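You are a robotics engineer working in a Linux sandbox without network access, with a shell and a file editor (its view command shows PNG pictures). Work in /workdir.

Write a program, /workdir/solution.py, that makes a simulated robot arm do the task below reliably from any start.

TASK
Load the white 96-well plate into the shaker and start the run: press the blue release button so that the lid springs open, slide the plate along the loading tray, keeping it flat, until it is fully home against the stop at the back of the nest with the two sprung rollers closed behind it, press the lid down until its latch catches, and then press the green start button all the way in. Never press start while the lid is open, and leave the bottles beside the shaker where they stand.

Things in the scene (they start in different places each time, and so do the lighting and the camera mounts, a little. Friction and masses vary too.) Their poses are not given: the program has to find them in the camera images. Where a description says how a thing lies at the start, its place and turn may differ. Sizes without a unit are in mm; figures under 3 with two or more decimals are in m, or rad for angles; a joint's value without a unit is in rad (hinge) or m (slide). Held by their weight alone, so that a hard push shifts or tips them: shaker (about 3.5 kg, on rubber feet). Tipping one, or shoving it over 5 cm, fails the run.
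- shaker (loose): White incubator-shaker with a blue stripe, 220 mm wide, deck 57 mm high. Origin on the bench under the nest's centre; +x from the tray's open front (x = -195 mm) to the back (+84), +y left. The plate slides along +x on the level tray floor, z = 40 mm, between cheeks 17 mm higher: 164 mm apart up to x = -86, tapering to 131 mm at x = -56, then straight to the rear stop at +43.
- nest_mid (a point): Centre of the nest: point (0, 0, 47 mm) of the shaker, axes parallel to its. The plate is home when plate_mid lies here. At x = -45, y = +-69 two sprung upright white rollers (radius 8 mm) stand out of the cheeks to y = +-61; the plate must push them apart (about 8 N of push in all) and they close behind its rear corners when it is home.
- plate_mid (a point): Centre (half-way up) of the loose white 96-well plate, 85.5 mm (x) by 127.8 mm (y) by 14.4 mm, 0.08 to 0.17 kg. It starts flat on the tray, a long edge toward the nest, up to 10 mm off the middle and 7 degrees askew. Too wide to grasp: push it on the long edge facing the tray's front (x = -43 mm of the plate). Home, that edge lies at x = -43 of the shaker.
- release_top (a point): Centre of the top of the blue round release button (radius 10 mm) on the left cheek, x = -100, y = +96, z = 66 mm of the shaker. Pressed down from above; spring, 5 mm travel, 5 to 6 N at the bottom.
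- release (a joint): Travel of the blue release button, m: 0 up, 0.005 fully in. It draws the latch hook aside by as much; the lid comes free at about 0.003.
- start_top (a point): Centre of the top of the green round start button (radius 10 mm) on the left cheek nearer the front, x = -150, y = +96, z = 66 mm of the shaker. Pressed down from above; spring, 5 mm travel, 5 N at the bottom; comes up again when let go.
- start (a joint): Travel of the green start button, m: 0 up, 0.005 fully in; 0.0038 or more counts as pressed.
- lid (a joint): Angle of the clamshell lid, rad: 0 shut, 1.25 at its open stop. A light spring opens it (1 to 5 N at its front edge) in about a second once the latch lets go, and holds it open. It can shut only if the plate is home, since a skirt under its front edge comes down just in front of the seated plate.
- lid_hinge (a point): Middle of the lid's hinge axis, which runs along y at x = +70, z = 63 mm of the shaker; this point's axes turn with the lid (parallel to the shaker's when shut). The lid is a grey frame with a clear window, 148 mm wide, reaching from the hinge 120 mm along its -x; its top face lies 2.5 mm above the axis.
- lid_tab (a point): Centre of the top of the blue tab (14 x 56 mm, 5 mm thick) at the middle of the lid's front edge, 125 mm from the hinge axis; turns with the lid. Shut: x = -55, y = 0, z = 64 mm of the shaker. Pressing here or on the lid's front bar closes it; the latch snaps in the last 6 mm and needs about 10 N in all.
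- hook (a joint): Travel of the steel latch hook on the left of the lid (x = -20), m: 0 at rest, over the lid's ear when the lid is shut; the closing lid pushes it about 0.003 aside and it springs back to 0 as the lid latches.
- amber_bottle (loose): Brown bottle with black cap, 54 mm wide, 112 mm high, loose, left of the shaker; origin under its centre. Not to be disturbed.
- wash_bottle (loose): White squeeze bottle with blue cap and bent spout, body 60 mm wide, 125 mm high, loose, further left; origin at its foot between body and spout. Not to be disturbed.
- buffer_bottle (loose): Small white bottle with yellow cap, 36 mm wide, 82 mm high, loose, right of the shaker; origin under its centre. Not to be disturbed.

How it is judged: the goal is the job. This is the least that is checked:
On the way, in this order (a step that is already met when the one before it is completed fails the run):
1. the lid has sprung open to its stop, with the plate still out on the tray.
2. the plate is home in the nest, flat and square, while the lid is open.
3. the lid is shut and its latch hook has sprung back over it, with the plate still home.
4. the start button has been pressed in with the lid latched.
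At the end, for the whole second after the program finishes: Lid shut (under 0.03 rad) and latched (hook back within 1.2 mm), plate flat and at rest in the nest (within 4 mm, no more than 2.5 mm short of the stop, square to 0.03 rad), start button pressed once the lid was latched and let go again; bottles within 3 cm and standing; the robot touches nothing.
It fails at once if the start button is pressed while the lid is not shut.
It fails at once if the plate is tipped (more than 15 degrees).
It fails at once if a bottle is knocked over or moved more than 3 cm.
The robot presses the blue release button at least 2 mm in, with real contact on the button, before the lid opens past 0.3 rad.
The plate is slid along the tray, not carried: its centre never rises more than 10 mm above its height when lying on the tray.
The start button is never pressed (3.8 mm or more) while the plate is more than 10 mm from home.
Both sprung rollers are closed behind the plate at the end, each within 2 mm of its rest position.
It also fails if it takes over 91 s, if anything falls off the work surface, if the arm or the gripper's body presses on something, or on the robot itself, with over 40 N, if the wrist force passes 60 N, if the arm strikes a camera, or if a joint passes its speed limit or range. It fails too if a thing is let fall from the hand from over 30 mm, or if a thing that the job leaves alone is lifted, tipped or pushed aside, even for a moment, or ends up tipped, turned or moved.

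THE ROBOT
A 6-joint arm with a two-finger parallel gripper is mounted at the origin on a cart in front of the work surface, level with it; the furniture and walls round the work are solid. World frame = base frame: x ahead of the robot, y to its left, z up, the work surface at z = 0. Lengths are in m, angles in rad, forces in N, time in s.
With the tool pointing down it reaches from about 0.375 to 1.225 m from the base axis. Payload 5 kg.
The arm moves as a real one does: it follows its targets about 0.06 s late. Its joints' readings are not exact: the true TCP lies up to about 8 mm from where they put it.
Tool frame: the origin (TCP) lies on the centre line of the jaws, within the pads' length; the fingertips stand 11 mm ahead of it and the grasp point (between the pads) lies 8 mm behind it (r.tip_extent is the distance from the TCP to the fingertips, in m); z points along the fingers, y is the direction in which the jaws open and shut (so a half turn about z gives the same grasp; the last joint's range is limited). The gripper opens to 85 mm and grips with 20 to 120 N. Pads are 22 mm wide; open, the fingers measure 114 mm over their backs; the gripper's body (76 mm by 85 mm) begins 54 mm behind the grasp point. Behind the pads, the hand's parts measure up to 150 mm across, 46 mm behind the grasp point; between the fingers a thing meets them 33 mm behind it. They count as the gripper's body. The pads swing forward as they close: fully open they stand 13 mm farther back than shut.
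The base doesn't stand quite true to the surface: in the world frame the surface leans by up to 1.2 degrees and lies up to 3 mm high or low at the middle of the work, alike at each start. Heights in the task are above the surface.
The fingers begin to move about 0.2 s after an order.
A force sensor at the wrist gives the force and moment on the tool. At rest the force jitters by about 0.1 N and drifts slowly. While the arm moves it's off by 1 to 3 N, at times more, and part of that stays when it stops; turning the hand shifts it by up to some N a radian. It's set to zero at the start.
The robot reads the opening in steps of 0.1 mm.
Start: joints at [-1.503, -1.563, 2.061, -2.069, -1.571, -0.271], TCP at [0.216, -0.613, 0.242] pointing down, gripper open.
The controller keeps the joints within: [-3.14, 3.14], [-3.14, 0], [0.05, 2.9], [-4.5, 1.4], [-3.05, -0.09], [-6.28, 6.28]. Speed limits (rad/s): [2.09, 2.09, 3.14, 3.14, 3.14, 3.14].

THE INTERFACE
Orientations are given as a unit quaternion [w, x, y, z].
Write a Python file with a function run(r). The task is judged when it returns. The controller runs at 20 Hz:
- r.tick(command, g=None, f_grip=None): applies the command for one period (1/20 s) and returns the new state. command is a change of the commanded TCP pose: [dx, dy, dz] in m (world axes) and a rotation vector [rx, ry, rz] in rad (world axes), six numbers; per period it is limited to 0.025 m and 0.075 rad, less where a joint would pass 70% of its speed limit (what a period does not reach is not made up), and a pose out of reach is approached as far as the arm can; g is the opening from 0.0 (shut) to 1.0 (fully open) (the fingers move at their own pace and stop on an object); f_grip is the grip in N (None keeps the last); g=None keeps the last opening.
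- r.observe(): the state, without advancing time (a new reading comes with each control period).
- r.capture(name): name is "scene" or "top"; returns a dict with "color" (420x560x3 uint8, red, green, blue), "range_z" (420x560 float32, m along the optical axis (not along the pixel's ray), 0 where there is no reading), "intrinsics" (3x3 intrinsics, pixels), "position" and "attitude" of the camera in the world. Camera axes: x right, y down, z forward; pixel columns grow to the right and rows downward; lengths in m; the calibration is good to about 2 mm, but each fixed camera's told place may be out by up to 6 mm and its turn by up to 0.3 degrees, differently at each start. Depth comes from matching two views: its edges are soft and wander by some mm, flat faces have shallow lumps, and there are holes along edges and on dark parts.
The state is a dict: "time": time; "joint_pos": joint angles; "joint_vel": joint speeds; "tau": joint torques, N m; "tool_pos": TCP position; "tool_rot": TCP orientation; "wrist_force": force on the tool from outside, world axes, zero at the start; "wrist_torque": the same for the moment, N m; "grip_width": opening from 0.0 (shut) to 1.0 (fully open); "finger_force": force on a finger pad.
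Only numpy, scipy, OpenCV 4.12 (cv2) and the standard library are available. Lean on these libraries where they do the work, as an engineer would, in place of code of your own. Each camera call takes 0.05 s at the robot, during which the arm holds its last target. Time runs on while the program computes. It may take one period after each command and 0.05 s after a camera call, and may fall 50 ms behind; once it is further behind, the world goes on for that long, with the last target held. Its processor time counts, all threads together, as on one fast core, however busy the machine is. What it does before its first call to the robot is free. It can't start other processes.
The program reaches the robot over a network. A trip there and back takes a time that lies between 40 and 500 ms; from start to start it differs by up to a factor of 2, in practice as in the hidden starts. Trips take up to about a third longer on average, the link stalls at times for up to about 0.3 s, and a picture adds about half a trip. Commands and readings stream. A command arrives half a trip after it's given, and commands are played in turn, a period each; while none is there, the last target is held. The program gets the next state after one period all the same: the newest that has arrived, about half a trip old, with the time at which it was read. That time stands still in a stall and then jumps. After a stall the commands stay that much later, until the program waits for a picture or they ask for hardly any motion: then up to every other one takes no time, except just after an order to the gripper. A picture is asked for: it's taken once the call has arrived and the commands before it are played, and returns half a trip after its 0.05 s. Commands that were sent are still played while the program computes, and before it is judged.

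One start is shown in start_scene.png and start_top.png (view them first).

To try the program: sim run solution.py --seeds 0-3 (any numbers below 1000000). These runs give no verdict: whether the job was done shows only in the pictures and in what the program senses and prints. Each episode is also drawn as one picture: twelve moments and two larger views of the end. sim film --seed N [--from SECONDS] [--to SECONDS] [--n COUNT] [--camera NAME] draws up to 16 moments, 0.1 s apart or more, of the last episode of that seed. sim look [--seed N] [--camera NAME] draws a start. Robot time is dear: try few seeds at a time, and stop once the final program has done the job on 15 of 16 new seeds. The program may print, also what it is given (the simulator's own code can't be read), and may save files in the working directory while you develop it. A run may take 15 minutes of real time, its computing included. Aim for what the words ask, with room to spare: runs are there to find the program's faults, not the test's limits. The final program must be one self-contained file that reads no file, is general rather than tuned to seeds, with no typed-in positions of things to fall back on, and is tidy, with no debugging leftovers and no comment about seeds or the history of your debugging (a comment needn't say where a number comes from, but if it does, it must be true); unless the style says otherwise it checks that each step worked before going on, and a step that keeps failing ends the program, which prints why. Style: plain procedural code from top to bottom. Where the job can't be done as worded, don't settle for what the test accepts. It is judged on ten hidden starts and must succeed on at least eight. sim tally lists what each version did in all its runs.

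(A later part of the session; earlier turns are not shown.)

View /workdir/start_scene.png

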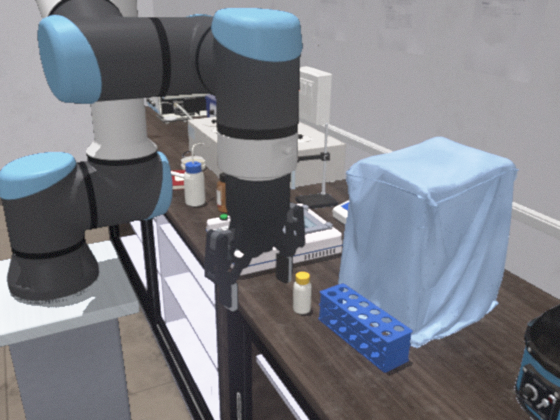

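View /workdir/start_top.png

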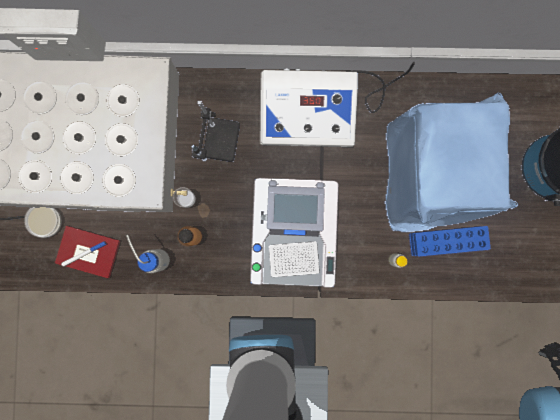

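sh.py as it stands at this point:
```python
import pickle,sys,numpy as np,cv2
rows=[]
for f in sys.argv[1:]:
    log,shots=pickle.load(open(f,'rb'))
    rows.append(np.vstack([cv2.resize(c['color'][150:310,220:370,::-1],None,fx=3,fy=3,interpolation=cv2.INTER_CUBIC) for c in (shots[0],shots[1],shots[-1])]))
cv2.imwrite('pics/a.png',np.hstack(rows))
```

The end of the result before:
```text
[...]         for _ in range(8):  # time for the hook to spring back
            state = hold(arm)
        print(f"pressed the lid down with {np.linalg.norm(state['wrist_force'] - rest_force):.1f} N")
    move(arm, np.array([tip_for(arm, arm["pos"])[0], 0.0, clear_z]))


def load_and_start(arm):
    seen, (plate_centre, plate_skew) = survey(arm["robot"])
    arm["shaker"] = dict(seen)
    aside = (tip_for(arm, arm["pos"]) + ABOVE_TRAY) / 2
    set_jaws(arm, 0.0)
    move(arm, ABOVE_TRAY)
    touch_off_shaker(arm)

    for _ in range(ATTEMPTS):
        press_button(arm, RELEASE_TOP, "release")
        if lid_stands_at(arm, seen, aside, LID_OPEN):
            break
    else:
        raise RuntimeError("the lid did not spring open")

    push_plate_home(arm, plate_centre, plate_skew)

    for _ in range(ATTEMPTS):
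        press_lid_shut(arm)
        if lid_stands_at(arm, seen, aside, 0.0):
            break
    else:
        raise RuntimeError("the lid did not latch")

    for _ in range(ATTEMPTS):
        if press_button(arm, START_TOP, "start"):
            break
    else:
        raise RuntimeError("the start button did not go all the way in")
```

```bash
cd /workdir; sim run solution.py --seeds 100-105 | tee f1.txt
```

```text
seed 100: ran (64.71 s)
  peaks (forces smoothed over 0.04 s; joint_speed as a share of its limit): {'wrist_N': 20.92, 'joint_speed': 0.39}
  printed:
    felt the lid's top +0.3 mm on from where it was seen
    felt the tab's front +0.1 mm on from where it was seen
    felt the tab's side +13.5 mm on from where it was seen
    pressed release 5.0 mm in with 11.1 N
    pushed the plate to -0.1 mm before the stop with 13.2 N
    pressed the lid down with 17.7 N
    pressed start 5.2 mm in with 12.1 N
    done: plate home, lid latched, start pressed
seed 101: ran (60.11 s)
  peaks (forces smoothed over 0.04 s; joint_speed as a share of its limit): {'wrist_N': 20.17, 'joint_speed': 0.44}
  printed:
    felt the lid's top +0.6 mm on from where it was seen
    felt the tab's front -5.2 mm on from where it was seen
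    felt the tab's side +5.5 mm on from where it was seen
    pressed release 4.9 mm in with 10.3 N
    pushed the plate to +0.3 mm before the stop with 12.3 N
    pressed the lid down with 17.4 N
    pressed start 5.2 mm in with 12.9 N
    done: plate home, lid latched, start pressed
seed 102: ran (57.08 s)
  peaks (forces smoothed over 0.04 s; joint_speed as a share of its limit): {'wrist_N': 18.25, 'joint_speed': 0.33}
  printed:
    felt the lid's top -0.4 mm on from where it was seen
    felt the tab's front -9.5 mm on from where it was seen
    felt the tab's side +2.3 mm on from where it was seen
    pressed release 4.8 mm in with 10.4 N
    pushed the plate to +0.1 mm before the stop with 12.1 N
    pressed the lid down with 15.5 N
    pressed start 5.0 mm in with 12.1 N
    done: plate home, lid latched, start pressed
seed 103: ran (58.55 s)
  peaks (forces smoothed over 0.04 s; joint_speed as a share of its limit): {'wrist_N': 19.49, 'joint_speed': 0.39}
  printed:
    felt the lid's top -0.2 mm on from where it was seen
    felt the tab's front -5.0 mm on from where it was seen
    felt the tab's side -6.6 mm on from where it was seen
    pressed release 5.1 mm in with 10.5 N
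    pushed the plate to -0.1 mm before the stop with 11.4 N
    pressed the lid down with 15.6 N
    pressed start 4.9 mm in with 9.5 N
    done: plate home, lid latched, start pressed
seed 104: ran (60.35 s)
  peaks (forces smoothed over 0.04 s; joint_speed as a share of its limit): {'wrist_N': 17.77, 'joint_speed': 0.41}
  printed:
    felt the lid's top -0.6 mm on from where it was seen
    felt the tab's front +1.3 mm on from where it was seen
    felt the tab's side +4.3 mm on from where it was seen
    pressed release 5.0 mm in with 11.7 N
    pushed the plate to -0.1 mm before the stop with 12.3 N
    pressed the lid down with 16.6 N
    pressed start 5.0 mm in with 10.3 N
    done: plate home, lid latched, start pressed
seed 105: ran (59.03 s)
  peaks (forces smoothed over 0.04 s; joint_speed as a share of its limit): {'wrist_N': 20.01, 'joint_speed': 0.45}
  printed:
    felt the lid's top +0.3 mm on from where it was seen
    felt the tab's front -10.4 mm on from where it was seen
    felt the tab's side -5.9 mm on from where it was seen
    pressed release 5.0 mm in with 10.8 N
    pushed the plate to -0.0 mm before the stop with 12.8 N
    pressed the lid down with 15.8 N
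    pressed start 5.1 mm in with 12.3 N
    done: plate home, lid latched, start pressed
seed 100 drawn, picture: /workdir/pics/film_16_100.png
seed 101 drawn, picture: /workdir/pics/film_16_101.png
seed 102 drawn, picture: /workdir/pics/film_16_102.png
seed 103 drawn, picture: /workdir/pics/film_16_103.png
seed 104 drawn, picture: /workdir/pics/film_16_104.png
seed 105 drawn, picture: /workdir/pics/film_16_105.png
6 run
```

View /workdir/pics/film_16_100.png

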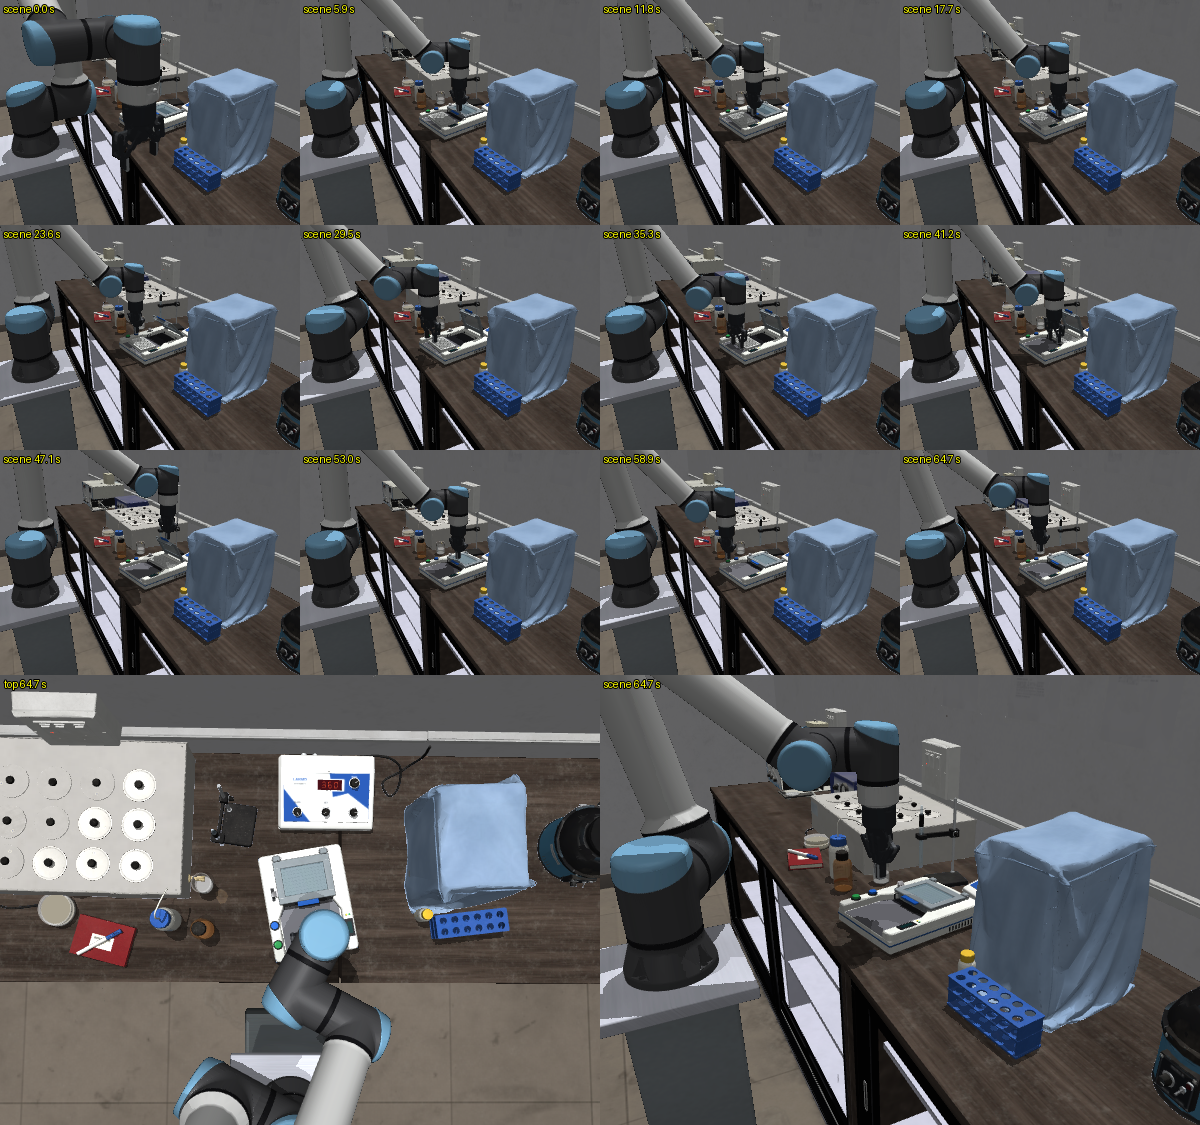

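```bash
cd /workdir; sim run solution.py --seeds 106-110 > f2.txt; grep -v drawn f2.txt | sed 's/peaks.*: {/{/'; if [ $(grep -c "done:" f2.txt) = 5 ]; then sim run solution.py --seeds 111-115 > f3.txt; grep -v drawn f3.txt | sed 's/peaks.*: {/{/'; fi; sim tally; ls pics
```

```text
seed 106: ran (59.39 s)
  {'wrist_N': 19.33, 'joint_speed': 0.37}
  printed:
    felt the lid's top -0.2 mm on from where it was seen
    felt the tab's front -1.8 mm on from where it was seen
    felt the tab's side +8.2 mm on from where it was seen
    pressed release 5.1 mm in with 12.8 N
    pushed the plate to +0.0 mm before the stop with 13.0 N
    pressed the lid down with 17.3 N
    pressed start 4.9 mm in with 11.9 N
    done: plate home, lid latched, start pressed
seed 107: ran (63.75 s)
  {'wrist_N': 19.01, 'joint_speed': 0.34}
  printed:
    felt the lid's top +0.4 mm on from where it was seen
    felt the tab's front -3.0 mm on from where it was seen
    felt the tab's side +10.8 mm on from where it was seen
    pressed release 5.1 mm in with 10.8 N
    pushed the plate to +0.5 mm before the stop with 12.3 N
    pressed the lid down with 16.4 N
    pressed start 5.0 mm in with 9.2 N
    done: plate home, lid latched, start pressed
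seed 108: ran (64.17 s)
  {'wrist_N': 20.26, 'joint_speed': 0.46}
  printed:
    felt the lid's top -0.1 mm on from where it was seen
    felt the tab's front -4.2 mm on from where it was seen
    felt the tab's side +9.3 mm on from where it was seen
    pressed release 5.0 mm in with 10.6 N
    pushed the plate to -0.2 mm before the stop with 14.5 N
    pressed the lid down with 17.7 N
    pressed start 5.0 mm in with 10.0 N
    done: plate home, lid latched, start pressed
seed 109: ran (61.24 s)
  {'wrist_N': 21.25, 'joint_speed': 0.47}
  printed:
    felt the lid's top +0.2 mm on from where it was seen
    felt the tab's front -2.8 mm on from where it was seen
    felt the tab's side +12.9 mm on from where it was seen
    pressed release 5.1 mm in with 11.1 N
    pushed the plate to -0.1 mm before the stop with 11.3 N
    pressed the lid down with 18.1 N
    pressed start 5.1 mm in with 14.0 N
    done: plate home, lid latched, start pressed
seed 110: ran (64.19 s)
  {'wrist_N': 20.15, 'joint_speed': 0.39}
  printed:
    felt the lid's top +0.0 mm on from where it was seen
    felt the tab's front +6.0 mm on from where it was seen
    felt the tab's side +6.4 mm on from where it was seen
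    pressed release 5.0 mm in with 12.9 N
    pushed the plate to +0.3 mm before the stop with 11.7 N
    pressed the lid down with 17.7 N
    pressed start 5.0 mm in with 9.9 N
    done: plate home, lid latched, start pressed
5 run
seed 111: ran (60.69 s)
  {'wrist_N': 20.1, 'joint_speed': 0.36}
  printed:
    felt the lid's top -0.2 mm on from where it was seen
    felt the tab's front -2.6 mm on from where it was seen
    felt the tab's side +10.6 mm on from where it was seen
    pressed release 5.0 mm in with 10.1 N
    pushed the plate to +0.9 mm before the stop with 11.1 N
    pressed the lid down with 16.0 N
    pressed start 5.0 mm in with 11.7 N
    done: plate home, lid latched, start pressed
seed 112: ran (60.03 s)
  {'wrist_N': 18.69, 'joint_speed': 0.42}
  printed:
    felt the lid's top +0.6 mm on from where it was seen
    felt the tab's front -5.4 mm on from where it was seen
    felt the tab's side -2.8 mm on from where it was seen
    pressed release 4.9 mm in with 10.5 N
    pushed the plate to -0.1 mm before the stop with 12.1 N
    pressed the lid down with 18.0 N
    pressed start 5.2 mm in with 11.1 N
    done: plate home, lid latched, start pressed
seed 113: ran (58.28 s)
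  {'wrist_N': 16.18, 'joint_speed': 0.39}
  printed:
    felt the lid's top +0.2 mm on from where it was seen
    felt the tab's front -10.6 mm on from where it was seen
    felt the tab's side +0.3 mm on from where it was seen
    pressed release 4.9 mm in with 10.6 N
    pushed the plate to +0.1 mm before the stop with 11.1 N
    pressed the lid down with 16.2 N
    pressed start 4.8 mm in with 9.1 N
    done: plate home, lid latched, start pressed
seed 114: ran (64.49 s)
  {'wrist_N': 18.54, 'joint_speed': 0.36}
  printed:
    felt the lid's top +0.2 mm on from where it was seen
    felt the tab's front +3.9 mm on from where it was seen
    felt the tab's side +10.6 mm on from where it was seen
    pressed release 5.0 mm in with 10.8 N
    pushed the plate to +0.2 mm before the stop with 12.6 N
    pressed the lid down with 17.4 N
    pressed start 4.9 mm in with 11.5 N
    done: plate home, lid latched, start pressed
seed 115: ran (63.91 s)
  {'wrist_N': 19.62, 'joint_speed': 0.33}
  printed:
    felt the lid's top +0.7 mm on from where it was seen
    felt the tab's front +0.6 mm on from where it was seen
    felt the tab's side +6.8 mm on from where it was seen
    pressed release 5.1 mm in with 11.4 N
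    pushed the plate to +0.3 mm before the stop with 12.9 N
    pressed the lid down with 16.3 N
    pressed start 5.2 mm in with 11.0 N
    done: plate home, lid latched, start pressed
5 run
version 1, grab.py: 4 runs, on seeds 0-3; peak wrist force 0 N, highest fall 0 mm, largest shift of a thing to be left alone 0 mm
version 2, exp1.py: 1 runs, on seeds 0; peak wrist force 50 N, highest fall 0 mm, largest shift of a thing to be left alone 0 mm
version 3, dev.py: 1 runs, on seeds 0; peak wrist force 26 N, highest fall 0 mm, largest shift of a thing to be left alone 0 mm
version 4, exp2.py: 1 runs, on seeds 3; peak wrist force 23 N, highest fall 0 mm, largest shift of a thing to be left alone 0 mm
version 5, dev.py: 3 runs, on seeds 10-12; peak wrist force 20 N, highest fall 0 mm, largest shift of a thing to be left alone 0 mm
version 6, solution.py as it stands: 16 runs, on seeds 100-115; peak wrist force 21 N, highest fall 0 mm, largest shift of a thing to be left alone 0 mm
a.png
film_10_10.png
film_10_11.png
film_10_12.png
film_16_100.png
film_16_101.png
film_16_102.png
film_16_103.png
film_16_104.png
film_16_105.png
film_21_106.png
film_21_107.png
film_21_108.png
film_21_109.png
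film_21_110.png
film_26_111.png
film_26_112.png
film_26_113.png
film_26_114.png
film_26_115.png
film_5_0.png
film_6_0.png
film_7_3.png
```

```bash
cd /workdir; python3 -c "
import cv2,glob,numpy as np
I=[]
for s in range(100,116):
    a=cv2.imread(glob.glob('pics/film_*_%d.png'%s)[0])[820:1000,140:460]
    a=cv2.resize(a,None,fx=1.5,fy=1.5,interpolation=cv2.INTER_CUBIC); cv2.putText(a,str(s),(5,260),0,.7,(0,255,255),2); I.append(a)
cv2.imwrite('pics/a.png',np.vstack([np.hstack(I[i:i+4]) for i in range(0,16,4)]))"
mkdir -p dev; mv base.py dev.py exp1.py exp2.py grab.py lg.py old.py probe.py rect.py rob.py rob2.py sh.py tail.py v.py v2.py f?.txt data dev/; rm -rf __pycache__; ls; sed -n 1,48p solution.py; tail -14 solution.py
```

View /workdir/pics/a.png

```text
dev
pics
solution.py
start_scene.png
start_top.png
"""Load the 96-well plate into the shaker, latch the lid and press start.

The top camera finds the shaker and the plate. Camera and arm disagree by up to a
button's radius, so three light touches on the shut lid then place the shaker in
the arm's own readings. Lengths are in m, in the shaker's frame unless stated.
"""
import itertools

import cv2
import numpy as np
from scipy.spatial.transform import Rotation

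# Shaker and plate
RELEASE_TOP = np.array([-0.100, 0.096, 0.066])
START_TOP = np.array([-0.150, 0.096, 0.066])
BUTTON_TRAVEL = 0.005
HINGE = np.array([0.070, 0.0, 0.063])
LID_OPEN = 1.25
LID_BAR = np.array([-0.047, 0.0, 0.0655])  # on top of the shut lid's front bar
TAB_TOP = np.array([-0.055, 0.0, 0.064])
TAB_FRONT_X = -0.062
TAB_SIDE_Y = -0.028
TRAY_Z = 0.040
TRAY_FRONT_X = -0.195
TAPER_END_X = -0.056
PLATE_SIZE = np.array([0.0855, 0.1278, 0.0144])
HOME_EDGE_X = -0.043
ABOVE_TRAY = np.array([-0.140, 0.0, 0.140])
BLUE, GREEN = (98, 125), (50, 88)  # OpenCV hue ranges

# Hand: it points down throughout, with the jaws along the shaker's y
TOOL_DOWN = Rotation.from_rotvec([np.pi, 0.0, 0.0])
TIP_HALF_X = 0.011
TIP_HALF_Y = 0.006  # jaws shut
PUSH_OPENING = 0.7
PUSH_HALF_SPAN = 0.037  # from the centre line to the back of a fingertip at that opening
PUSH_TIP_RISE = 0.005  # how far the fingertips draw back at that opening

# Motion
PERIOD = 0.05
SPEED, ACCELERATION, TURN_SPEED = 0.4, 1.2, 1.0
SEARCH = 0.020  # largest expected sideways disagreement between camera and arm
TOUCH_FORCE = 3.0
ATTEMPTS = 3
X, Y, Z = np.eye(3)


# ---------------------------------------------------------------- geometry
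    else:
        raise RuntimeError("the start button did not go all the way in")
    move(arm, ABOVE_TRAY)
    settle(arm)


def run(r):
    state = r.observe()
    arm = {"robot": r, "pos": state["tool_pos"], "rot": rotation(state["tool_rot"])}
    try:
        load_and_start(arm)
        print("done: plate home, lid latched, start pressed")
    except RuntimeError as reason:
        print(f"stopped: {reason}")
```

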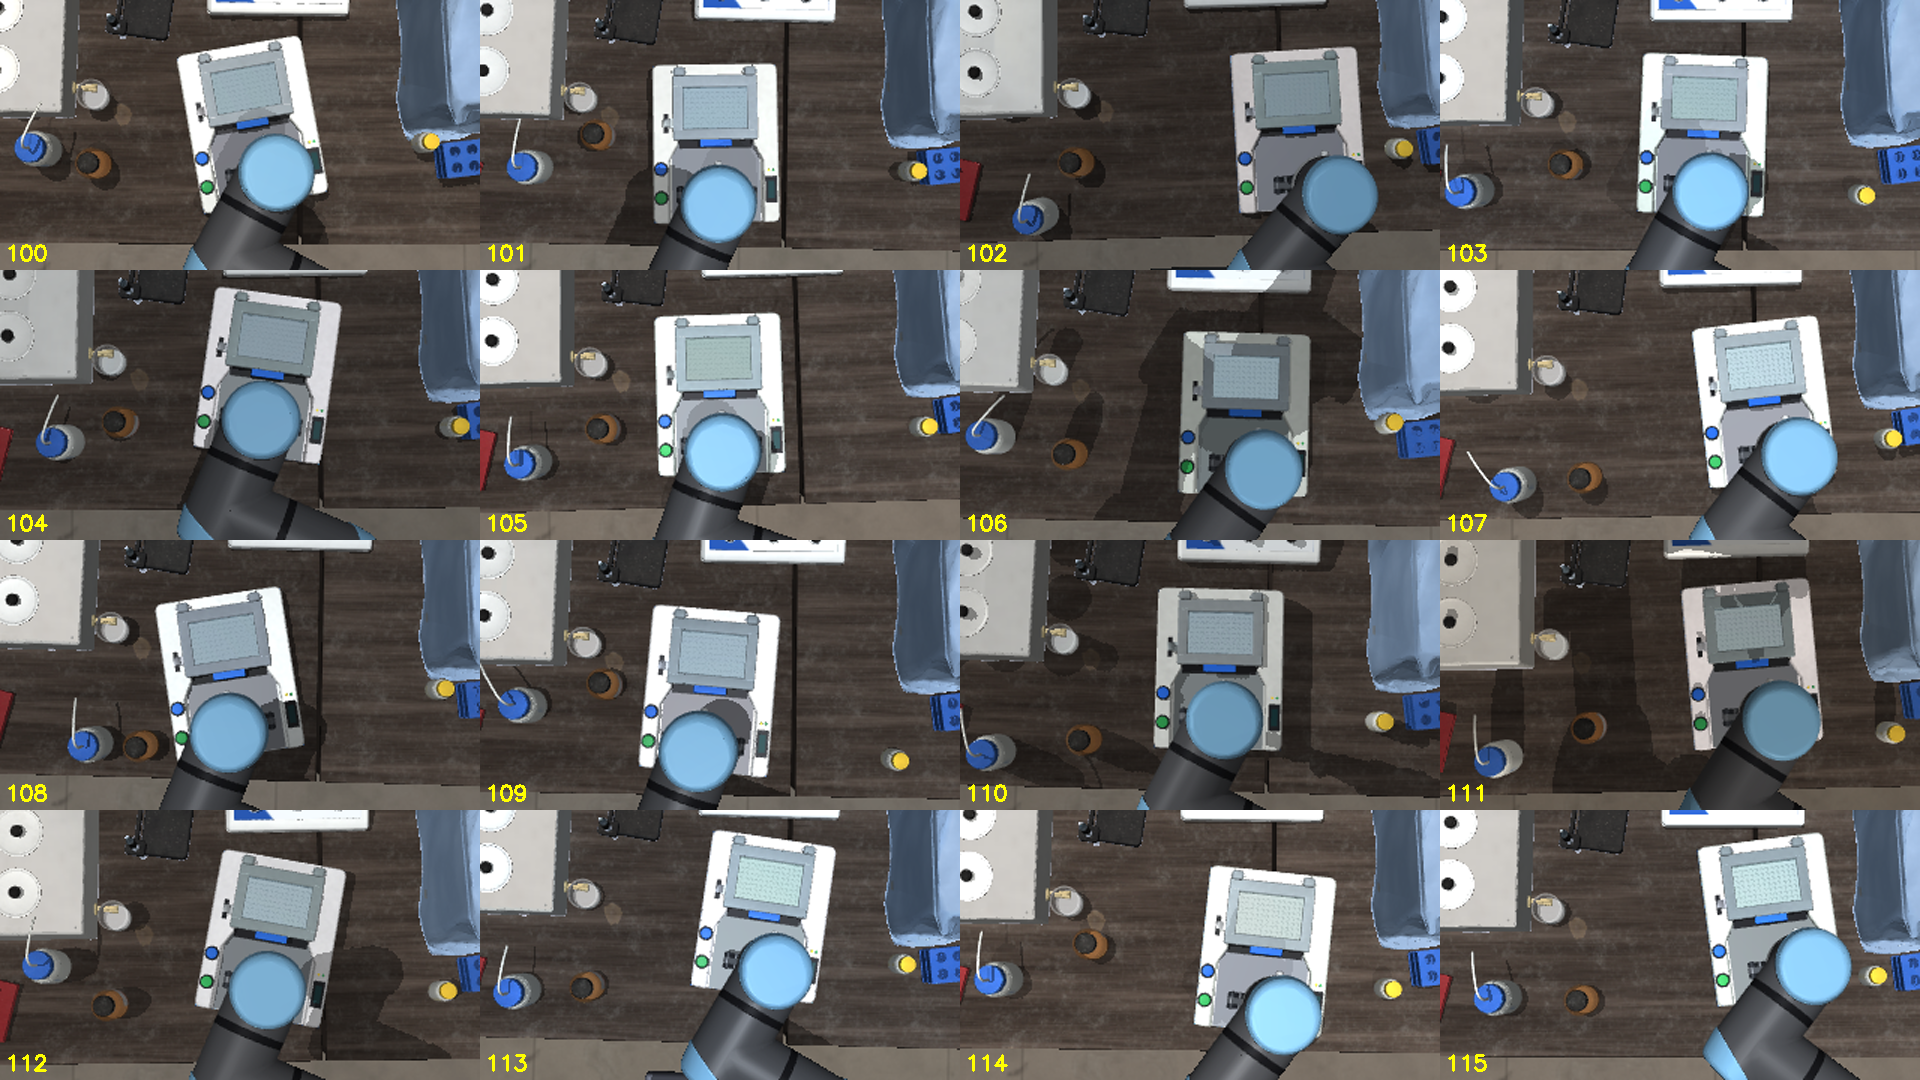

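```bash
cd /workdir; sim film --seed 108 --from 60.5 --to 62 --n 4 --camera top; cp $(ls -t pics/*.png | head -1) pics/t.png; sim film --seed 108 --from 60.5 --to 62 --n 4 --camera scene; cp $(ls -t pics/*.png | head -1) pics/s.png; python3 -c "
import cv2,numpy as np
a,b=cv2.imread('pics/t.png'),cv2.imread('pics/s.png');print(a.shape);cv2.imwrite('pics/a.png',np.vstack([a,b]))"
```

View /workdir/pics/a.png

```text
picture: /workdir/pics/part_0_108.png
picture: /workdir/pics/part_1_108.png
(900, 1200, 3)
```

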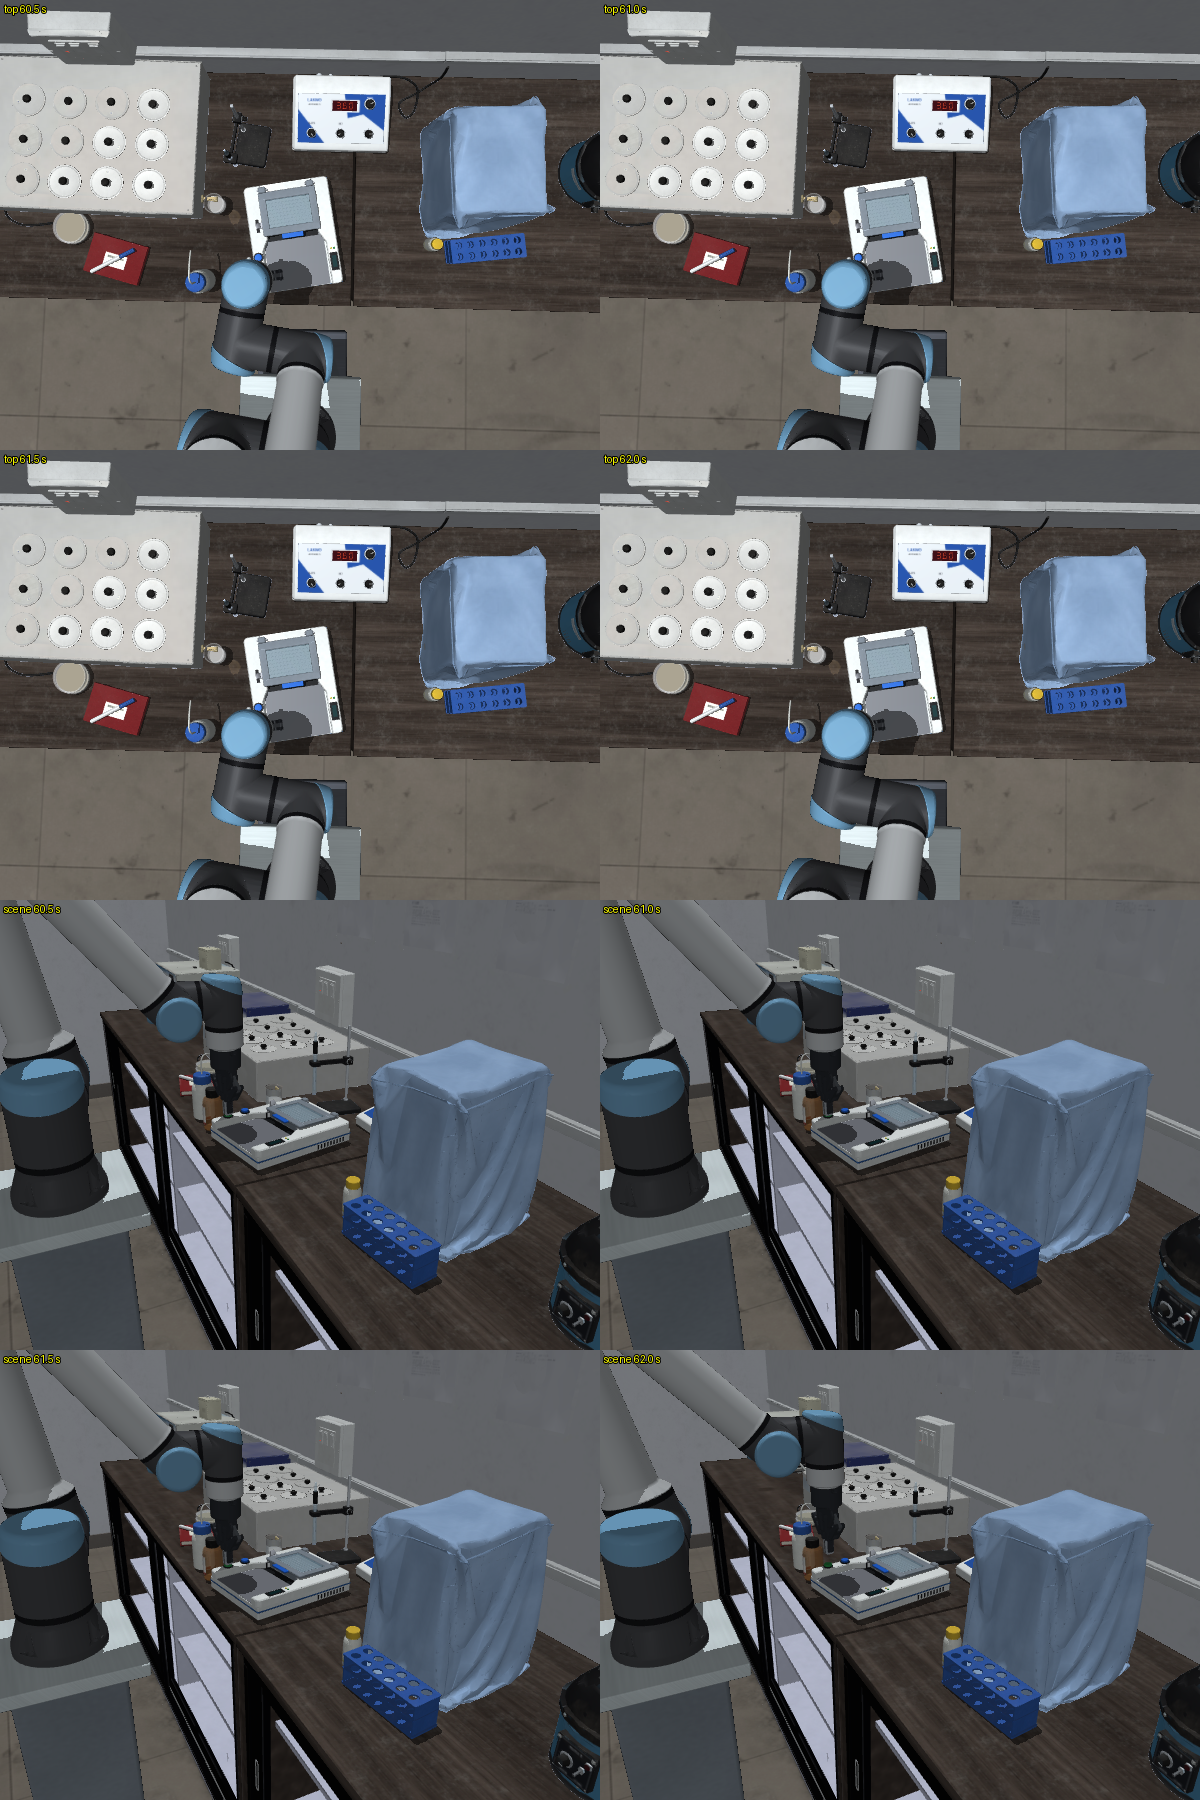

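```bash
cd /workdir; cp solution.py dev/tested.py; sed -i 's/Camera and arm disagree by up to a$/Camera and arm can disagree by over a/' solution.py; diff dev/tested.py solution.py; python3 -c "
import ast
f=lambda p:[ast.dump(n) for n in ast.parse(open(p).read()).body[1:]]
print('code identical:',f('solution.py')==f('dev/tested.py'))"
```

```text
3c3
< The top camera finds the shaker and the plate. Camera and arm disagree by up to a
---
> The top camera finds the shaker and the plate. Camera and arm can disagree by over a
code identical: True
```

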